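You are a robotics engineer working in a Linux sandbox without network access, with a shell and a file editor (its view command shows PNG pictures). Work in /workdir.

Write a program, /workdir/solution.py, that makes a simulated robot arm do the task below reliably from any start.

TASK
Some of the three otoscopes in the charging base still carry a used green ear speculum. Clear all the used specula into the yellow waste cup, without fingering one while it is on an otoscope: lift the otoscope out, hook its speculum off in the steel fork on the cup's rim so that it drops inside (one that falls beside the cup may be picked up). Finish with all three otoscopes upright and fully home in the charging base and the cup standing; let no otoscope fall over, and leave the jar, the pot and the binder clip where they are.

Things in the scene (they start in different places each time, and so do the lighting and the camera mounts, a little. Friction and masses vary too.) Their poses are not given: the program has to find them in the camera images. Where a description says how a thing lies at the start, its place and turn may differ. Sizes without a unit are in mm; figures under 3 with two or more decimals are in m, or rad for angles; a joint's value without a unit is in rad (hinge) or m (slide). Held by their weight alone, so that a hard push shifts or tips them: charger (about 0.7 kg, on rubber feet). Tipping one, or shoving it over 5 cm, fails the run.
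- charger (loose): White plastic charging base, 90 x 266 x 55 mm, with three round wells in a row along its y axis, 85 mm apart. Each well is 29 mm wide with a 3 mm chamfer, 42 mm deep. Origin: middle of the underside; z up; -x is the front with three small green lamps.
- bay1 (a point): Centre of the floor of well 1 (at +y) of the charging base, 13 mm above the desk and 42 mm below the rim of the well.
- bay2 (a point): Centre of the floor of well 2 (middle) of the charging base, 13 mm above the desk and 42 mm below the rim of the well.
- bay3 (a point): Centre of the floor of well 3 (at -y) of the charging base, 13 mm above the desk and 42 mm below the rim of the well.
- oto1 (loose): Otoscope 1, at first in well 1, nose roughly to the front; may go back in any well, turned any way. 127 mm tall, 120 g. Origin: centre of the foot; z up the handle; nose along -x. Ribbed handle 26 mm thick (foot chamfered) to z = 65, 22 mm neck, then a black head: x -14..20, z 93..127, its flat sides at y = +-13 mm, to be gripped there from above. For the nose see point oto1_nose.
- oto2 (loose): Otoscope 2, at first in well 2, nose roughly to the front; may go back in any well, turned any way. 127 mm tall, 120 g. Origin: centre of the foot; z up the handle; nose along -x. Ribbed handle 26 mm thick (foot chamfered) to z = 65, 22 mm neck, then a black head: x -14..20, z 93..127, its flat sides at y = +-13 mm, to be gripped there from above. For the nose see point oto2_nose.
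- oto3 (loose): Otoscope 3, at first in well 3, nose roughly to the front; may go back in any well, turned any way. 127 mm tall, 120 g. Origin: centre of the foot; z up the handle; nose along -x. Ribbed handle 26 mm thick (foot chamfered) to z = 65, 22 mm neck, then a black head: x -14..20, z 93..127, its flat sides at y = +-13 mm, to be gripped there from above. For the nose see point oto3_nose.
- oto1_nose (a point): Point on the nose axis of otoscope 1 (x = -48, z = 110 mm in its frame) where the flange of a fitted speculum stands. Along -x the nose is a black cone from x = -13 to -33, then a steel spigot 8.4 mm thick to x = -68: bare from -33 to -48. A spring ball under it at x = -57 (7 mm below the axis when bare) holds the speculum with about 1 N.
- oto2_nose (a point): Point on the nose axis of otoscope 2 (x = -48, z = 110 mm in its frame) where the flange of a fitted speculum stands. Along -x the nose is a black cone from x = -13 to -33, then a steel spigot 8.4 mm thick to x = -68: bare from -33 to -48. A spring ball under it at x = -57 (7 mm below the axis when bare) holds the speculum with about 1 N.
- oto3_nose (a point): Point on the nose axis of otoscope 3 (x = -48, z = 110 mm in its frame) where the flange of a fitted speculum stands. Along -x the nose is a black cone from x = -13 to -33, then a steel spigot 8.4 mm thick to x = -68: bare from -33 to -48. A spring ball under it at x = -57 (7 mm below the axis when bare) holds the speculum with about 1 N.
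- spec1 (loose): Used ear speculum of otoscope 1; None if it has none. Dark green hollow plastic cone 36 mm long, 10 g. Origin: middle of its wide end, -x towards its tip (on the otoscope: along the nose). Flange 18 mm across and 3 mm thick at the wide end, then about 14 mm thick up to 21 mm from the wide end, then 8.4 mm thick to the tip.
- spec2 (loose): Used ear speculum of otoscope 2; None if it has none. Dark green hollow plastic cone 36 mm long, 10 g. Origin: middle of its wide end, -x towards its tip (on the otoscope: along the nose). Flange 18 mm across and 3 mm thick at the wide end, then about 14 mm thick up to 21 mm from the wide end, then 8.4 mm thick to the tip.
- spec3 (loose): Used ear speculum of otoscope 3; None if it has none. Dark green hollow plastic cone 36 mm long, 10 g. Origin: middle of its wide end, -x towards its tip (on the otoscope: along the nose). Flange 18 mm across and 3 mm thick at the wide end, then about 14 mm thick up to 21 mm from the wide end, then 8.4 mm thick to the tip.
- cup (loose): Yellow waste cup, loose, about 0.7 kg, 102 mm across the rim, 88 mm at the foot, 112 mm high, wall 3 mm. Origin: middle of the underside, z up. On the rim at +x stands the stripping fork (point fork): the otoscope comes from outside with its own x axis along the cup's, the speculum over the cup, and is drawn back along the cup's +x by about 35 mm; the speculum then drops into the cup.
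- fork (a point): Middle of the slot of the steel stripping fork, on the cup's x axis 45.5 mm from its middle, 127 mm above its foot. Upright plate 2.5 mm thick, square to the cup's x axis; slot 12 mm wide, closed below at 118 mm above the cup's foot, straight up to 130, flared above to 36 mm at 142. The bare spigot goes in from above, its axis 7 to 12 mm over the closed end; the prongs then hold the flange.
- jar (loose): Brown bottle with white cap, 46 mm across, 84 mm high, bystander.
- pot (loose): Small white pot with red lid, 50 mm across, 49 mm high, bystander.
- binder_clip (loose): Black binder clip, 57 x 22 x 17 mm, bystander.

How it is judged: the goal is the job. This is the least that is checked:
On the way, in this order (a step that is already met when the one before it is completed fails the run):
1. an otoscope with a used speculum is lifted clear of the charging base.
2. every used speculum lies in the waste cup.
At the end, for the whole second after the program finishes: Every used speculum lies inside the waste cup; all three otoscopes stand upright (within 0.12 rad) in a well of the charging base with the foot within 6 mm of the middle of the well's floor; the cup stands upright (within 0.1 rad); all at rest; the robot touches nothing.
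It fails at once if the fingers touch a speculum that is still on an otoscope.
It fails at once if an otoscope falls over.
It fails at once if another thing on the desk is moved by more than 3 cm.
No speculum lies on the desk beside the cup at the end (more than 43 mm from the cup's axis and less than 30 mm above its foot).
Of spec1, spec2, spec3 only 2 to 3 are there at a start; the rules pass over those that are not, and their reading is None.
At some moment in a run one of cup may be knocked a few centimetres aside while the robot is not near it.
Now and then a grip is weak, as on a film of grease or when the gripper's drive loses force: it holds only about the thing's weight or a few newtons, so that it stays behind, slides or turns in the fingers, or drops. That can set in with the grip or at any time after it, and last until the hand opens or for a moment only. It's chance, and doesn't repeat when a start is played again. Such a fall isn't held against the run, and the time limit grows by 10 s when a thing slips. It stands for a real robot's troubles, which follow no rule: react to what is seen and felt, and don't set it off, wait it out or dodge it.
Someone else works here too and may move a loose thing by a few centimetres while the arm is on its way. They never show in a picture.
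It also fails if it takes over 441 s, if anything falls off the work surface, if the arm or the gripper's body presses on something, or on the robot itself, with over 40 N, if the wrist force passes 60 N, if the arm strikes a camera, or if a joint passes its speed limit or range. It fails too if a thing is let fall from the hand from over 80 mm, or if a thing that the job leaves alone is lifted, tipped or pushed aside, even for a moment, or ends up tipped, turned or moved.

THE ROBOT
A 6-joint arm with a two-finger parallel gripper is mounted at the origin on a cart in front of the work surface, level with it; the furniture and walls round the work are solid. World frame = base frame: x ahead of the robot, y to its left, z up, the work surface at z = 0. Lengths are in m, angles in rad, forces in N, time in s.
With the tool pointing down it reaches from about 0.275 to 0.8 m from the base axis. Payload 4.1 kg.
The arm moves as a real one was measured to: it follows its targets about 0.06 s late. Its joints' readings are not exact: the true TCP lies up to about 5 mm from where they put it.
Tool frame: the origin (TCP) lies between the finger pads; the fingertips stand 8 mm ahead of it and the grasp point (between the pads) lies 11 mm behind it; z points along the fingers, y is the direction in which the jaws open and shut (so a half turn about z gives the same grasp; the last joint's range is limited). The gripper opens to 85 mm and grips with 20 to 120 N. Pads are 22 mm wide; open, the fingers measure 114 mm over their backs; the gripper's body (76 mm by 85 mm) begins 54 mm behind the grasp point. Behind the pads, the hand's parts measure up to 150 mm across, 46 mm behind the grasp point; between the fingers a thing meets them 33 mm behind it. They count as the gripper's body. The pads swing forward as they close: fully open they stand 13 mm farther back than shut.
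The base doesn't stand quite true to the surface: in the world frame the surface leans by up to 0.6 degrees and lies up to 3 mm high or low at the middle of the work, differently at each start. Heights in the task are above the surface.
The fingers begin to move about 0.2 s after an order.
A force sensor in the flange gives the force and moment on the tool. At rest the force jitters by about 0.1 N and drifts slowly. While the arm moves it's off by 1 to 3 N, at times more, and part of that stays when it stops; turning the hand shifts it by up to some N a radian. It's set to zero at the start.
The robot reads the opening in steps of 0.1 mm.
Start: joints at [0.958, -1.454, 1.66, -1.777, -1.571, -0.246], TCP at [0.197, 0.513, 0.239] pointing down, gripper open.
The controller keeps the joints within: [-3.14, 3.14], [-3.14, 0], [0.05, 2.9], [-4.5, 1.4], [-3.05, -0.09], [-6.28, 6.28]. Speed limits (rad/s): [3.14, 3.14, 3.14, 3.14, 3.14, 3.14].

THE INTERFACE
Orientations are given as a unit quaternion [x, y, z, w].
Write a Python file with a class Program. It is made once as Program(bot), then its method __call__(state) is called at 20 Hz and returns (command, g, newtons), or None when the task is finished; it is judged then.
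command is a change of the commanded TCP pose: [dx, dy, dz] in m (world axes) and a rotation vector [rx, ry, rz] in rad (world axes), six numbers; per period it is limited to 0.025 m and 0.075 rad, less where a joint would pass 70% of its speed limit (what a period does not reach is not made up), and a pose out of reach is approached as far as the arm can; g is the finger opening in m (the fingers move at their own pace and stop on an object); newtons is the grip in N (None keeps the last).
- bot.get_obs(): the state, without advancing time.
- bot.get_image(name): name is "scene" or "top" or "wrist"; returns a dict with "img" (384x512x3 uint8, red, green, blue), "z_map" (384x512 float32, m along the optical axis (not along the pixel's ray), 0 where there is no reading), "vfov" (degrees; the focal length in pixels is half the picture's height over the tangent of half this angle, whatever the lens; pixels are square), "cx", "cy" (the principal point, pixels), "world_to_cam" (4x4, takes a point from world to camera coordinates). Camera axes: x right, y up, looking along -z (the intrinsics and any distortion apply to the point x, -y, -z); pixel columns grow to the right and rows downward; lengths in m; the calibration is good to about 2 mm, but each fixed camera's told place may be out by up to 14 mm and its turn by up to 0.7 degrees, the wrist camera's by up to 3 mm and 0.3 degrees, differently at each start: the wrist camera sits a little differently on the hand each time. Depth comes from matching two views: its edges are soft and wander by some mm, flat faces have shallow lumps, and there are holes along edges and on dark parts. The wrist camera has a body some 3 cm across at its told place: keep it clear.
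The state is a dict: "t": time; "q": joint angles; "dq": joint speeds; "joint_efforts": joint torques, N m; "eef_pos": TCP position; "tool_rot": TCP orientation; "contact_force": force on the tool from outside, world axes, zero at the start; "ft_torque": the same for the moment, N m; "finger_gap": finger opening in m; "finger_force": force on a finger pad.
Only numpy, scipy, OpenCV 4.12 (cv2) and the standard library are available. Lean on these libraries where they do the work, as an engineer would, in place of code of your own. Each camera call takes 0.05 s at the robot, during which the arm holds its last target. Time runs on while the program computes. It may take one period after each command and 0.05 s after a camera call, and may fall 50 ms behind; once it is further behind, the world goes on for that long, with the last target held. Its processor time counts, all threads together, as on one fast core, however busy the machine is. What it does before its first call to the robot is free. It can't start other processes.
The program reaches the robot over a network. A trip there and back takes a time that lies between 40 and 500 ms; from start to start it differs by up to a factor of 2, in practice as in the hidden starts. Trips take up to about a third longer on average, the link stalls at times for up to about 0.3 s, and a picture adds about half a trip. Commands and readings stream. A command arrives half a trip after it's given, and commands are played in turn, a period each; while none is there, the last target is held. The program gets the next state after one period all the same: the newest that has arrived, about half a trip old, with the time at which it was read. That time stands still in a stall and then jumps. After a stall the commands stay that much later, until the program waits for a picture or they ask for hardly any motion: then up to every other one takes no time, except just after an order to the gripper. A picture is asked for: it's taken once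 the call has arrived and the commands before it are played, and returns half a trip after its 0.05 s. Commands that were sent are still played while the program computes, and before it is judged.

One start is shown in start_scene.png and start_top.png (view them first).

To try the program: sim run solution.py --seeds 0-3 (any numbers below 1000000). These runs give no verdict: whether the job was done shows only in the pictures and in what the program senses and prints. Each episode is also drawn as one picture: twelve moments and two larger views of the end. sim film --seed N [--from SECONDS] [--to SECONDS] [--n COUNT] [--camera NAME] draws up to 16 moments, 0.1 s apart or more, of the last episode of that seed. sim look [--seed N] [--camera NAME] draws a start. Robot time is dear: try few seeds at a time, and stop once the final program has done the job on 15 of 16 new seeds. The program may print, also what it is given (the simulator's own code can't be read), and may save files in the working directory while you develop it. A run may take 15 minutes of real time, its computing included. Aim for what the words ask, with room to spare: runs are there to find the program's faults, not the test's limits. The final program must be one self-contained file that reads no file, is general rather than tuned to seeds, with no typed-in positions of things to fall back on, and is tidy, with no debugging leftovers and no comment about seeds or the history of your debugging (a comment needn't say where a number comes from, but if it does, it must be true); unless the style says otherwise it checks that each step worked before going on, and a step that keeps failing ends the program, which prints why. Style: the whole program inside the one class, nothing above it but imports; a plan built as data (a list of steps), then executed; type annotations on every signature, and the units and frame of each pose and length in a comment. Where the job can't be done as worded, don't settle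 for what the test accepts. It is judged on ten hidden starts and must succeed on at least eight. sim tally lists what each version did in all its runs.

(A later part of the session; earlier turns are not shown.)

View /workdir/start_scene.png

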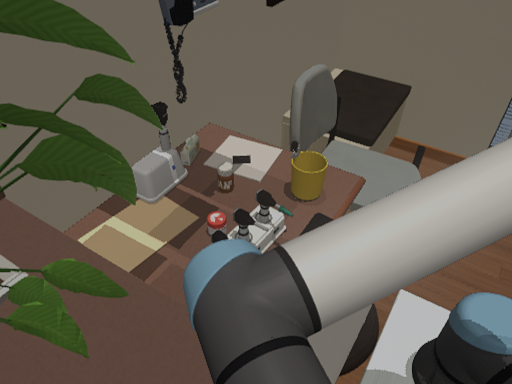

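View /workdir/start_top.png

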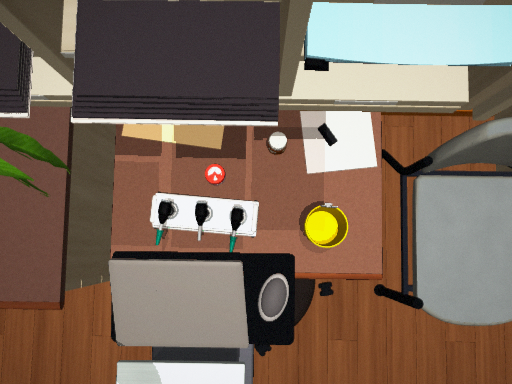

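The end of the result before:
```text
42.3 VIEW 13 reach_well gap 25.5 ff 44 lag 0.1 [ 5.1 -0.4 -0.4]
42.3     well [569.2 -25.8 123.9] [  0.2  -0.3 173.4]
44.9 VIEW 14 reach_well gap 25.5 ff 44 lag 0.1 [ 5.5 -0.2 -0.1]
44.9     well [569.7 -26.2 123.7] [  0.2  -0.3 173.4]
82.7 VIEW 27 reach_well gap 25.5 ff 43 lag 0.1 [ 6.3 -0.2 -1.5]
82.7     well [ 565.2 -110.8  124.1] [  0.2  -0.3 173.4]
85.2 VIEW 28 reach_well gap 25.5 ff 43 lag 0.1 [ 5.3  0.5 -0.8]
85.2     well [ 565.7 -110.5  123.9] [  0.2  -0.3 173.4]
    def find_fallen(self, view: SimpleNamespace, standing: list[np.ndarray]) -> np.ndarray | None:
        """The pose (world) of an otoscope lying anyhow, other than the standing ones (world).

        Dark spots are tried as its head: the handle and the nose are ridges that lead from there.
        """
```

```bash
cd /workdir; sim run solution.py --seeds 100-105; cat > ends.py <<'E'
import sys,glob,cv2,numpy as np,os
t=[]
for s in range(int(sys.argv[1]),int(sys.argv[2])+1):
    i=cv2.imread(max(glob.glob('pics/film_*_%d.png'%s),key=os.path.getmtime))[675:];i=cv2.resize(i,None,fx=.8,fy=.8,interpolation=cv2.INTER_AREA);cv2.putText(i,str(s),(5,40),0,1,(0,255,255),2);t.append(i)
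if len(t)%2:t.append(t[0]*0)
cv2.imwrite('m.png',np.vstack([np.hstack(t[i:i+2]) for i in range(0,len(t),2)]))
E
python3 ends.py 100 105
```

View /workdir/m.png

```text
seed 100: ran (150.93 s, 1.72 s of it while the program computed)
  peaks (forces smoothed over 0.04 s; joint_speed as a share of its limit): {'wrist_N': 3.87, 'joint_speed': 0.48}; upsets: ['cup knocked at 19.3 s']
  printed:
    Done: three bare otoscopes are home and no speculum is seen outside the cup.
seed 101: ran (141.44 s, 1.75 s of it while the program computed)
  peaks (forces smoothed over 0.04 s; joint_speed as a share of its limit): {'wrist_N': 3.25, 'joint_speed': 0.53}; upsets: ['cup knocked at 32.3 s']
  printed:
    34.0 s: reach_fork failed: the cup has moved
    Done: three bare otoscopes are home and no speculum is seen outside the cup.
seed 102: ran (138.18 s, 6.47 s of it while the program computed)
  peaks (forces smoothed over 0.04 s; joint_speed as a share of its limit): {'wrist_N': 3.4, 'joint_speed': 0.5}; upsets: ['cup was moved 26 mm at 34.8 s', 'cup knocked at 55.2 s']
  printed:
    19.1 s: gripping again: the grip on the otoscope is weak
    35.9 s: reach_fork failed: the cup has moved
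    Done: three bare otoscopes are home and no speculum is seen outside the cup.
seed 103: ran (148.51 s, 1.98 s of it while the program computed)
  peaks (forces smoothed over 0.04 s; joint_speed as a share of its limit): {'wrist_N': 4.35, 'joint_speed': 0.51}; upsets: ['cup was moved 18 mm at 8.6 s', 'cup knocked at 36.5 s']
  printed:
    Done: three bare otoscopes are home and no speculum is seen outside the cup.
seed 104: ran (154.14 s, 1.86 s of it while the program computed)
  peaks (forces smoothed over 0.04 s; joint_speed as a share of its limit): {'wrist_N': 4.11, 'joint_speed': 0.49}; upsets: ['cup knocked at 37.8 s']
  printed:
    Done: three bare otoscopes are home and no speculum is seen outside the cup.
seed 105: ran (178.0 s, 1.82 s of it while the program computed)
  peaks (forces smoothed over 0.04 s; joint_speed as a share of its limit): {'wrist_N': 3.77, 'joint_speed': 0.49}; upsets: ['cup was moved 29 mm at 30.6 s', 'cup knocked at 47.3 s']
  printed:
    31.0 s: reach_fork failed: the cup has moved
    Done: three bare otoscopes are home and no speculum is seen outside the cup.
seed 100 drawn, picture: /workdir/pics/film_36_100.png
seed 101 drawn, picture: /workdir/pics/film_36_101.png
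seed 102 drawn, picture: /workdir/pics/film_36_102.png
seed 103 drawn, picture: /workdir/pics/film_36_103.png
seed 104 drawn, picture: /workdir/pics/film_36_104.png
seed 105 drawn, picture: /workdir/pics/film_36_105.png
6 run
```

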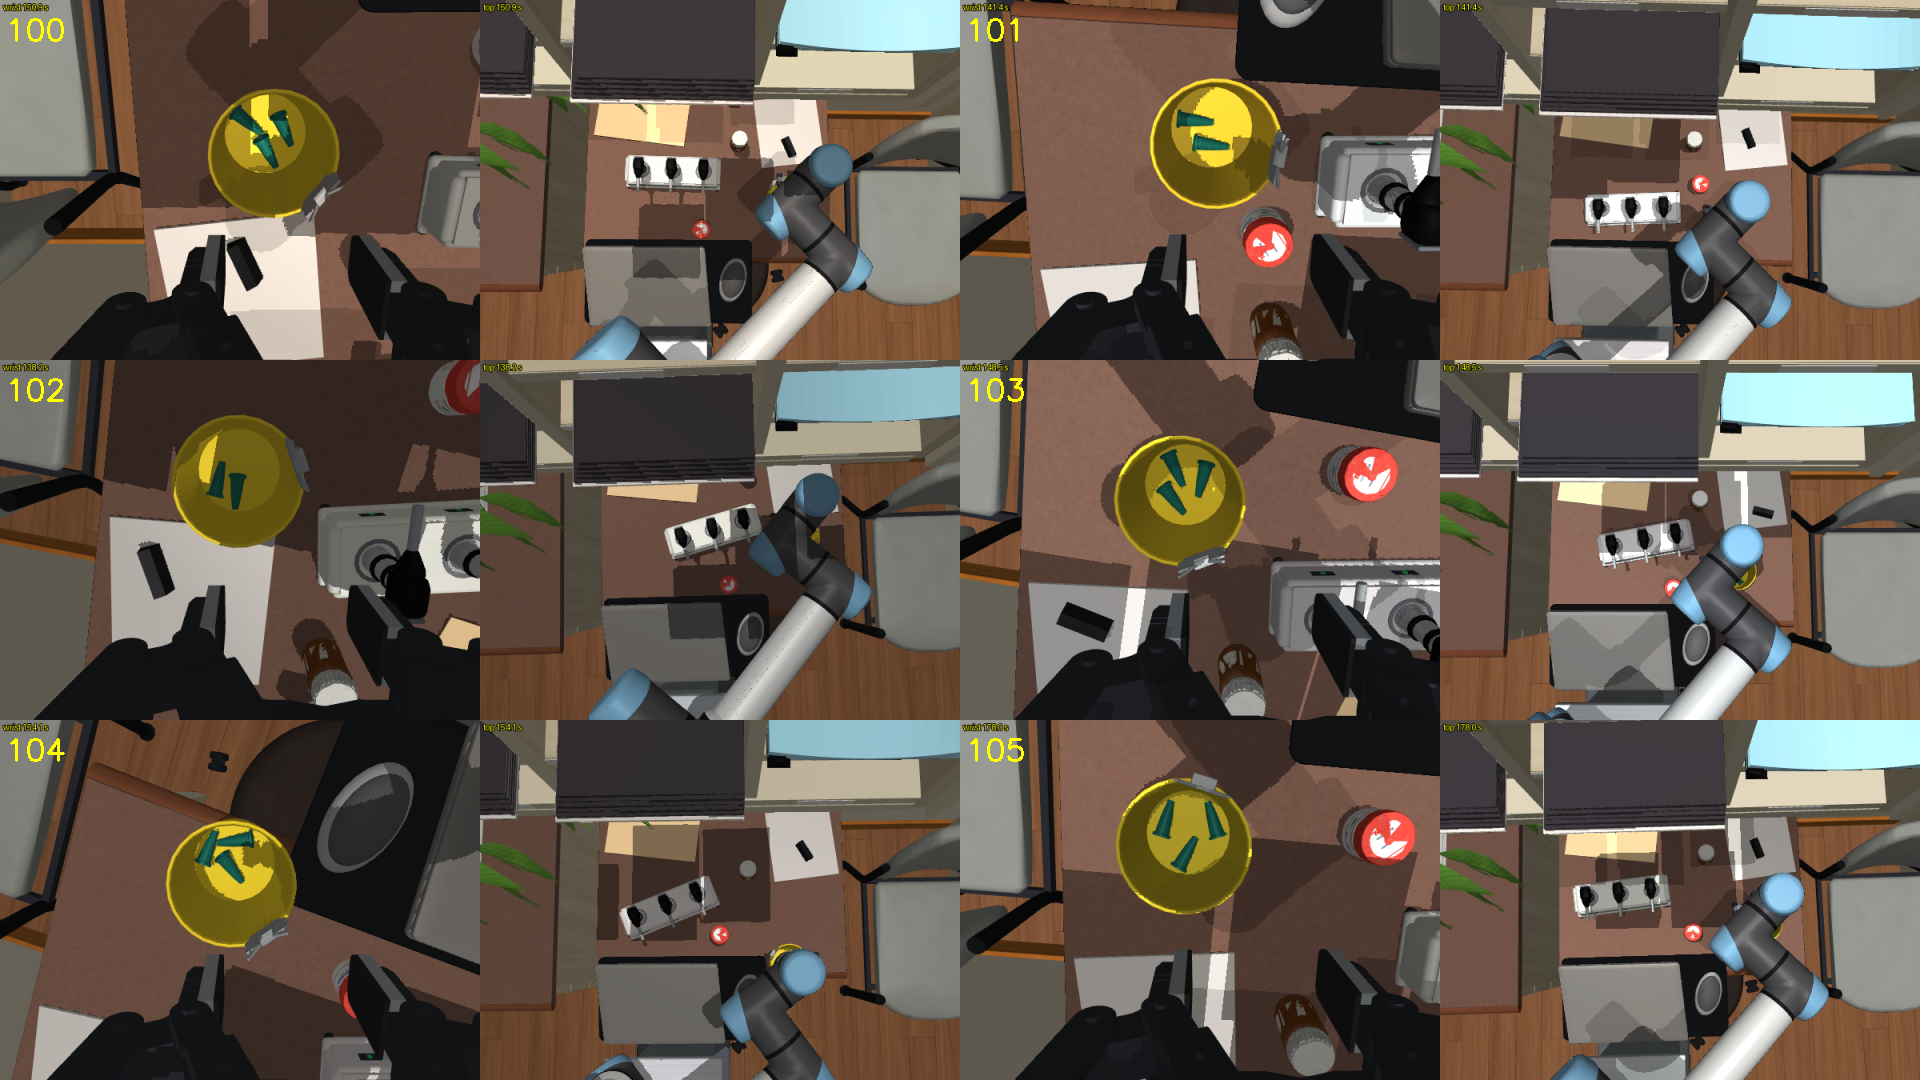

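```bash
cd /workdir; sim run solution.py --seeds 106-110 | grep -v drawn; python3 ends.py 106 110
```

View /workdir/m.png

```text
seed 106: ran (177.67 s, 2.25 s of it while the program computed)
  peaks (forces smoothed over 0.04 s; joint_speed as a share of its limit): {'wrist_N': 3.6, 'joint_speed': 0.53}; upsets: ['cup knocked at 52.4 s']
  printed:
    Done: three bare otoscopes are home and no speculum is seen outside the cup.
seed 107: ran (129.21 s, 1.63 s of it while the program computed)
  peaks (forces smoothed over 0.04 s; joint_speed as a share of its limit): {'wrist_N': 3.37, 'joint_speed': 0.52}; upsets: ['cup knocked at 18.9 s']
  printed:
    Done: three bare otoscopes are home and no speculum is seen outside the cup.
seed 108: ran (118.01 s, 1.5 s of it while the program computed)
  peaks (forces smoothed over 0.04 s; joint_speed as a share of its limit): {'wrist_N': 4.31, 'joint_speed': 0.49}; upsets: ['cup was moved 27 mm at 8.9 s', 'cup knocked at 37.7 s']
  printed:
    Done: three bare otoscopes are home and no speculum is seen outside the cup.
seed 109: ran (165.18 s, 2.09 s of it while the program computed)
  peaks (forces smoothed over 0.04 s; joint_speed as a share of its limit): {'wrist_N': 3.65, 'joint_speed': 0.53}
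  printed:
    62.9 s: gripping again: the grip on the otoscope is weak
    Done: three bare otoscopes are home and no speculum is seen outside the cup.
seed 110: ran (113.62 s, 1.57 s of it while the program computed)
  peaks (forces smoothed over 0.04 s; joint_speed as a share of its limit): {'wrist_N': 3.67, 'joint_speed': 0.51}; upsets: ['cup knocked at 40.9 s']
  printed:
    Done: three bare otoscopes are home and no speculum is seen outside the cup.
5 run
```

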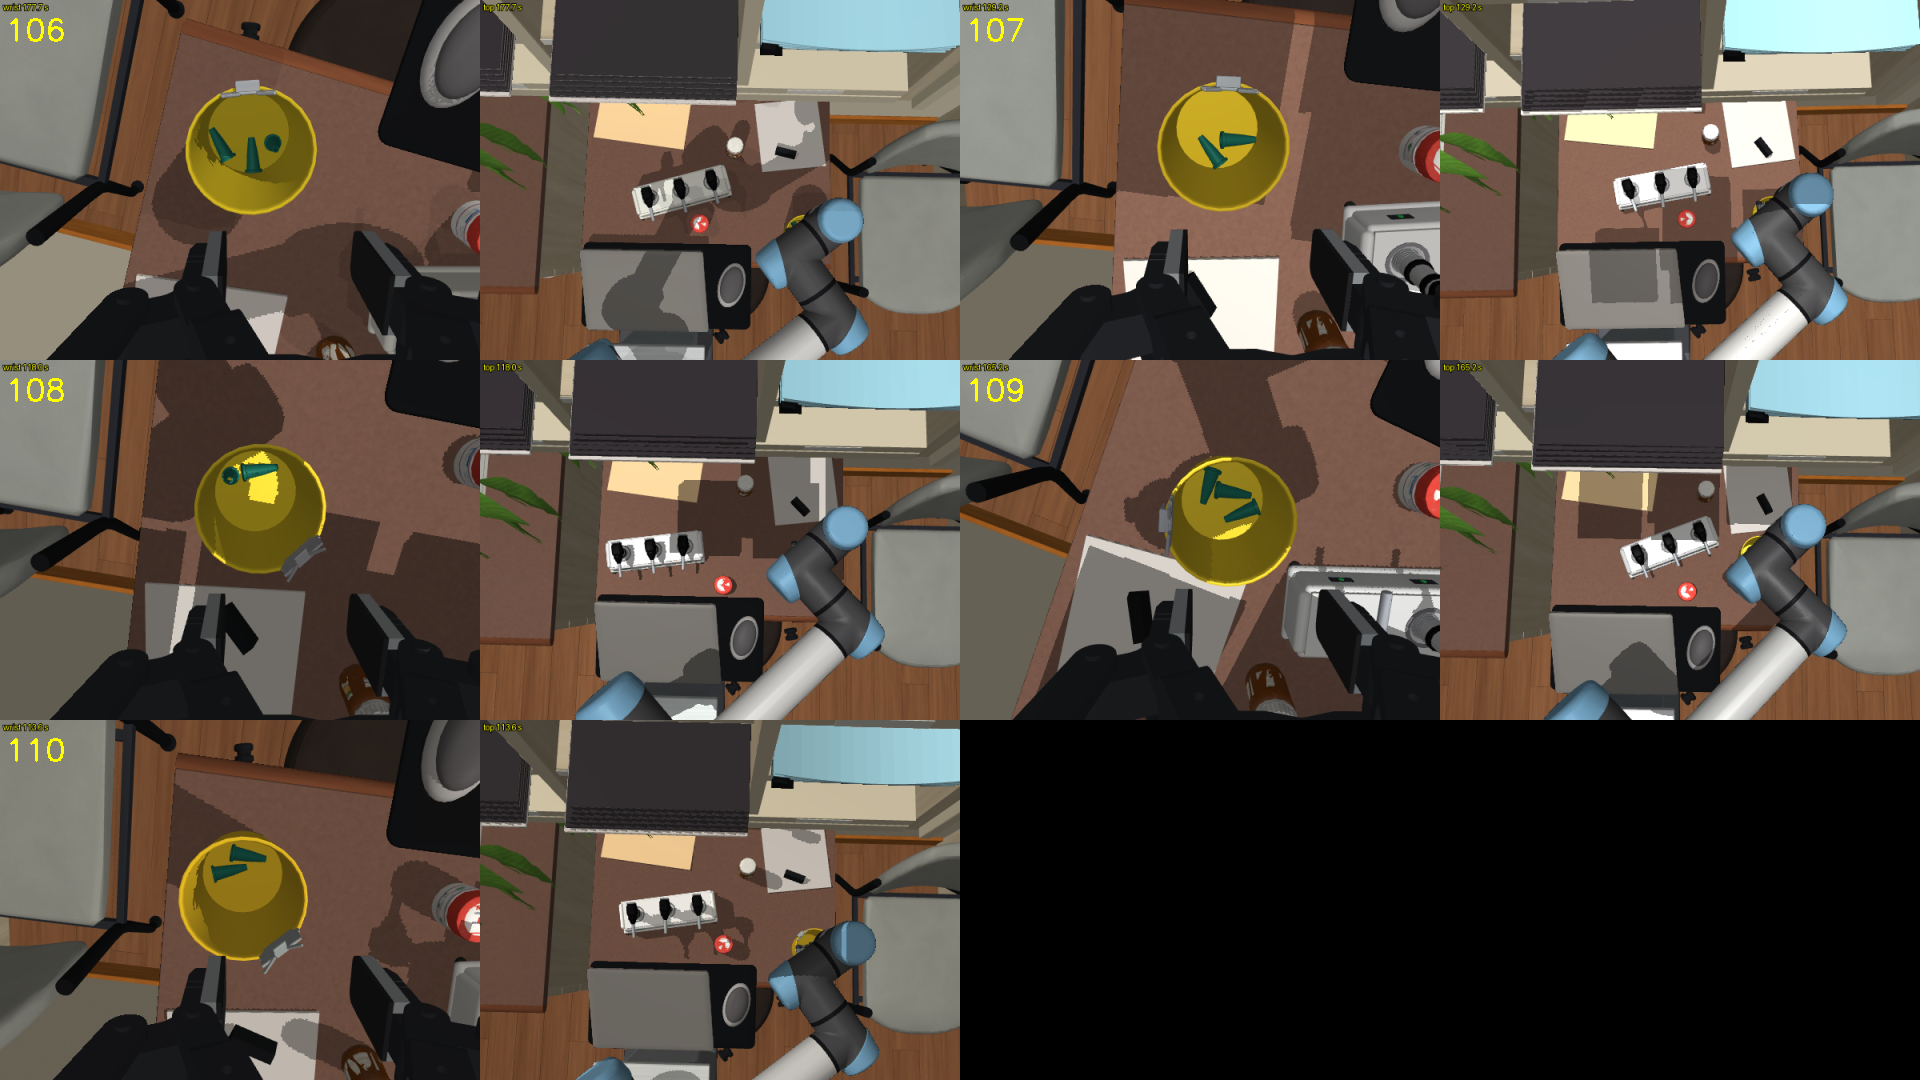

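```bash
cd /workdir; sim run solution.py --seeds 111-115 | grep -v drawn; python3 ends.py 111 115; sim tally | tail -7
python3 - <<'E'
import ast,re
s=open('solution.py').read();t=ast.parse(s)
print([type(n).__name__ for n in t.body])
for f in ast.walk(t):
    if isinstance(f,ast.FunctionDef):
        if f.returns is None or any(a.annotation is None and a.arg!='self' for a in f.args.args): print('unannotated',f.name)
        if len(re.findall(r'\b'+f.name+r'\b',s))<2: print('unused',f.name)
print([c for c in re.findall(r'^    ([A-Z_]+) =',s,re.M) if s.count(c)<2], 'seed' in s)
E
```

View /workdir/m.png

```text
seed 111: ran (245.78 s, 3.12 s of it while the program computed)
  peaks (forces smoothed over 0.04 s; joint_speed as a share of its limit): {'wrist_N': 4.34, 'joint_speed': 0.53}; upsets: ['cup knocked at 24.4 s']
  printed:
    29.7 s: sight_fork failed: the grip on the otoscope is weak
    56.1 s: gripping again: the grip on the otoscope is weak
    58.8 s: gripping again: the grip on the otoscope is weak
    68.2 s: choose_roll failed: there is no room in front of the fork
    Done: three bare otoscopes are home and no speculum is seen outside the cup.
seed 112: ran (169.94 s, 2.02 s of it while the program computed)
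  peaks (forces smoothed over 0.04 s; joint_speed as a share of its limit): {'wrist_N': 3.57, 'joint_speed': 0.51}; upsets: ['cup knocked at 40.2 s']
  printed:
    Done: three bare otoscopes are home and no speculum is seen outside the cup.
seed 113: ran (120.85 s, 2.27 s of it while the program computed)
  peaks (forces smoothed over 0.04 s; joint_speed as a share of its limit): {'wrist_N': 3.83, 'joint_speed': 0.5}
  printed:
    Done: three bare otoscopes are home and no speculum is seen outside the cup.
seed 114: ran (156.51 s, 1.88 s of it while the program computed)
  peaks (forces smoothed over 0.04 s; joint_speed as a share of its limit): {'wrist_N': 3.3, 'joint_speed': 0.51}; upsets: ['cup knocked at 51.6 s']
  printed:
    Done: three bare otoscopes are home and no speculum is seen outside the cup.
seed 115: ran (122.15 s, 1.21 s of it while the program computed)
  peaks (forces smoothed over 0.04 s; joint_speed as a share of its limit): {'wrist_N': 3.5, 'joint_speed': 0.5}; upsets: ['cup knocked at 9.1 s']
  printed:
    Done: three bare otoscopes are home and no speculum is seen outside the cup.
5 run
version 11, dev.py: 1 runs, on seeds 9; peak wrist force 4 N, highest fall 94 mm, largest shift of a thing to be left alone 0 mm
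version 12, dev.py: 2 runs, on seeds 4-5; peak wrist force 4 N, highest fall 107 mm, largest shift of a thing to be left alone 0 mm
version 13, dev.py: 2 runs, on seeds 4-5; peak wrist force 4 N, highest fall 124 mm, largest shift of a thing to be left alone 0 mm
version 14, dev.py: 2 runs, on seeds 13-14; peak wrist force 42 N, highest fall 131 mm, largest shift of a thing to be left alone 0 mm
version 15, dev.py: 1 runs, on seeds 4; peak wrist force 4 N, highest fall 89 mm, largest shift of a thing to be left alone 0 mm
version 16, dev.py: 2 runs, on seeds 13-14; peak wrist force 8 N, highest fall 989 mm, largest shift of a thing to be left alone 0 mm
version 17, solution.py as it stands: 16 runs, on seeds 100-115; peak wrist force 4 N, highest fall 97 mm, largest shift of a thing to be left alone 0 mm
['ImportFrom', 'ImportFrom', 'ImportFrom', 'ImportFrom', 'ImportFrom', 'Import', 'Import', 'ImportFrom', 'ImportFrom', 'ImportFrom', 'ImportFrom', 'ClassDef']
unused __init__
unused __call__
[] False
```

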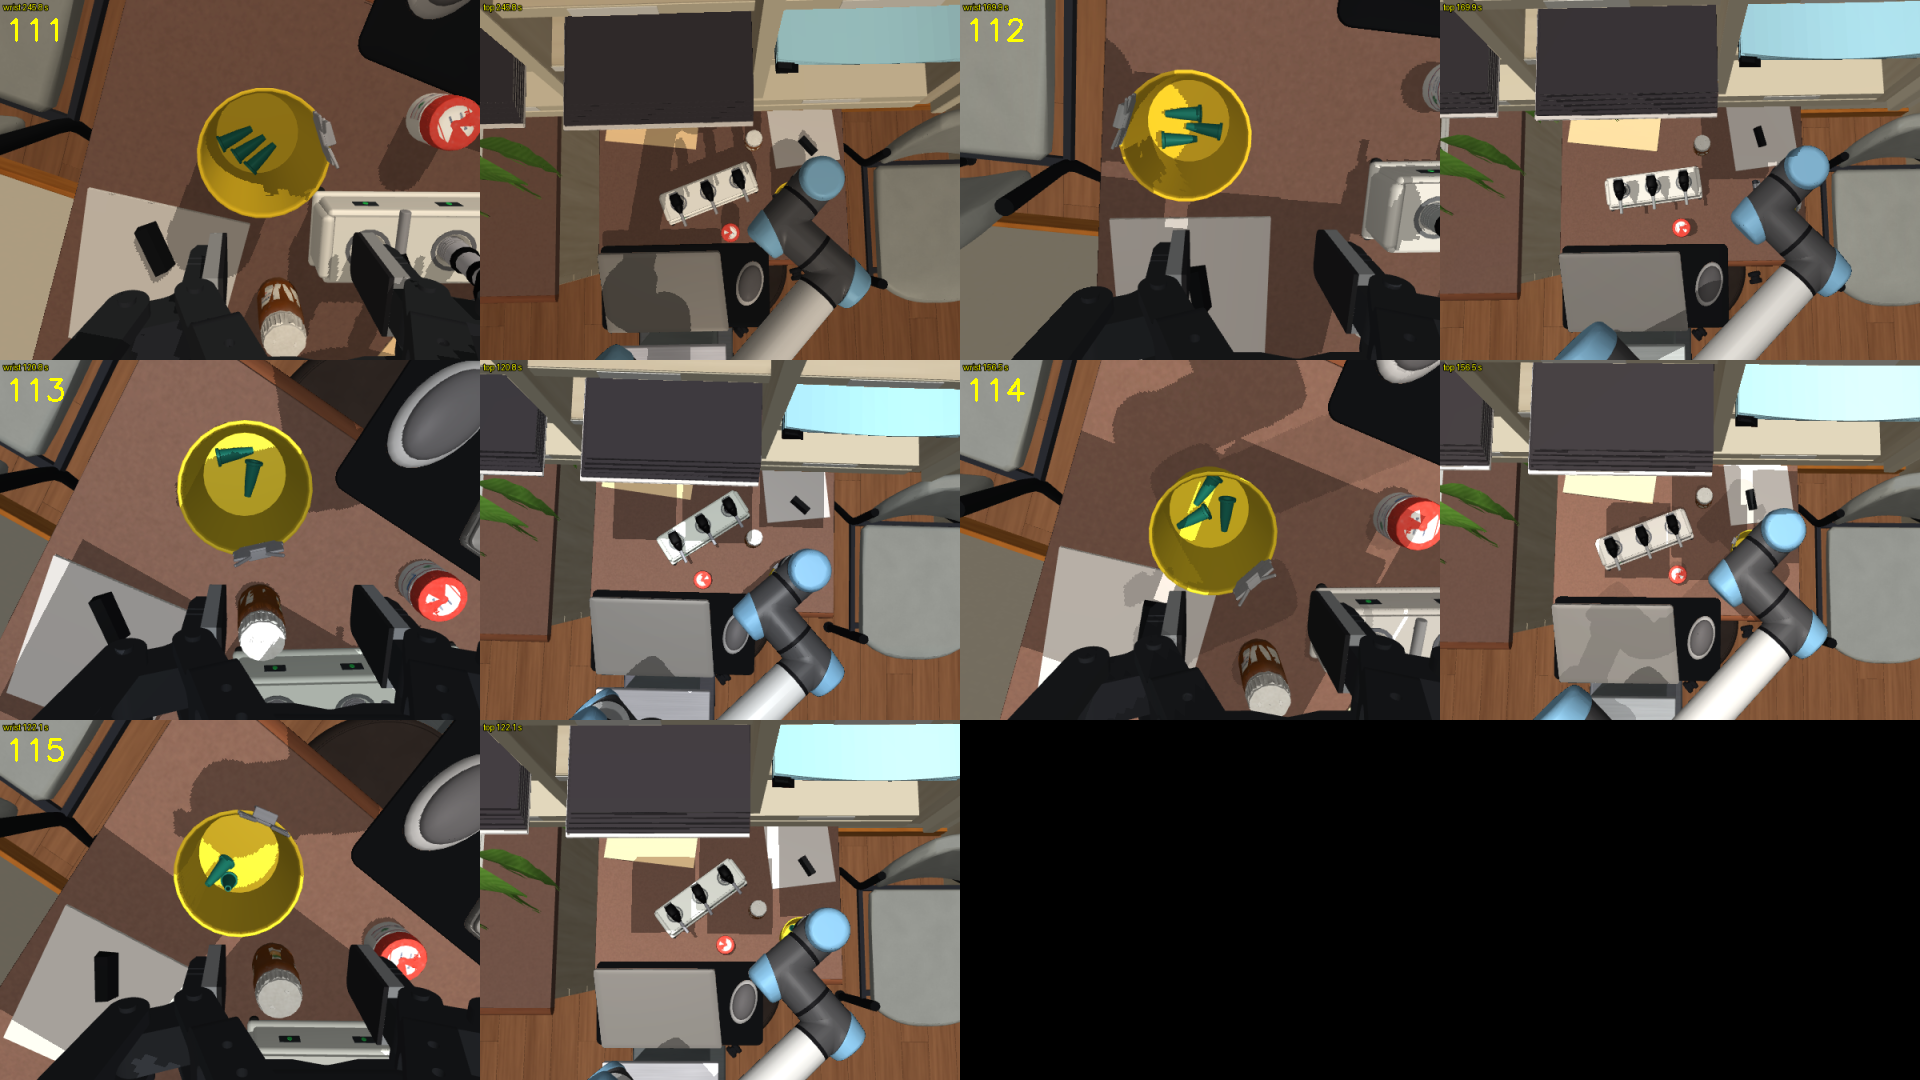

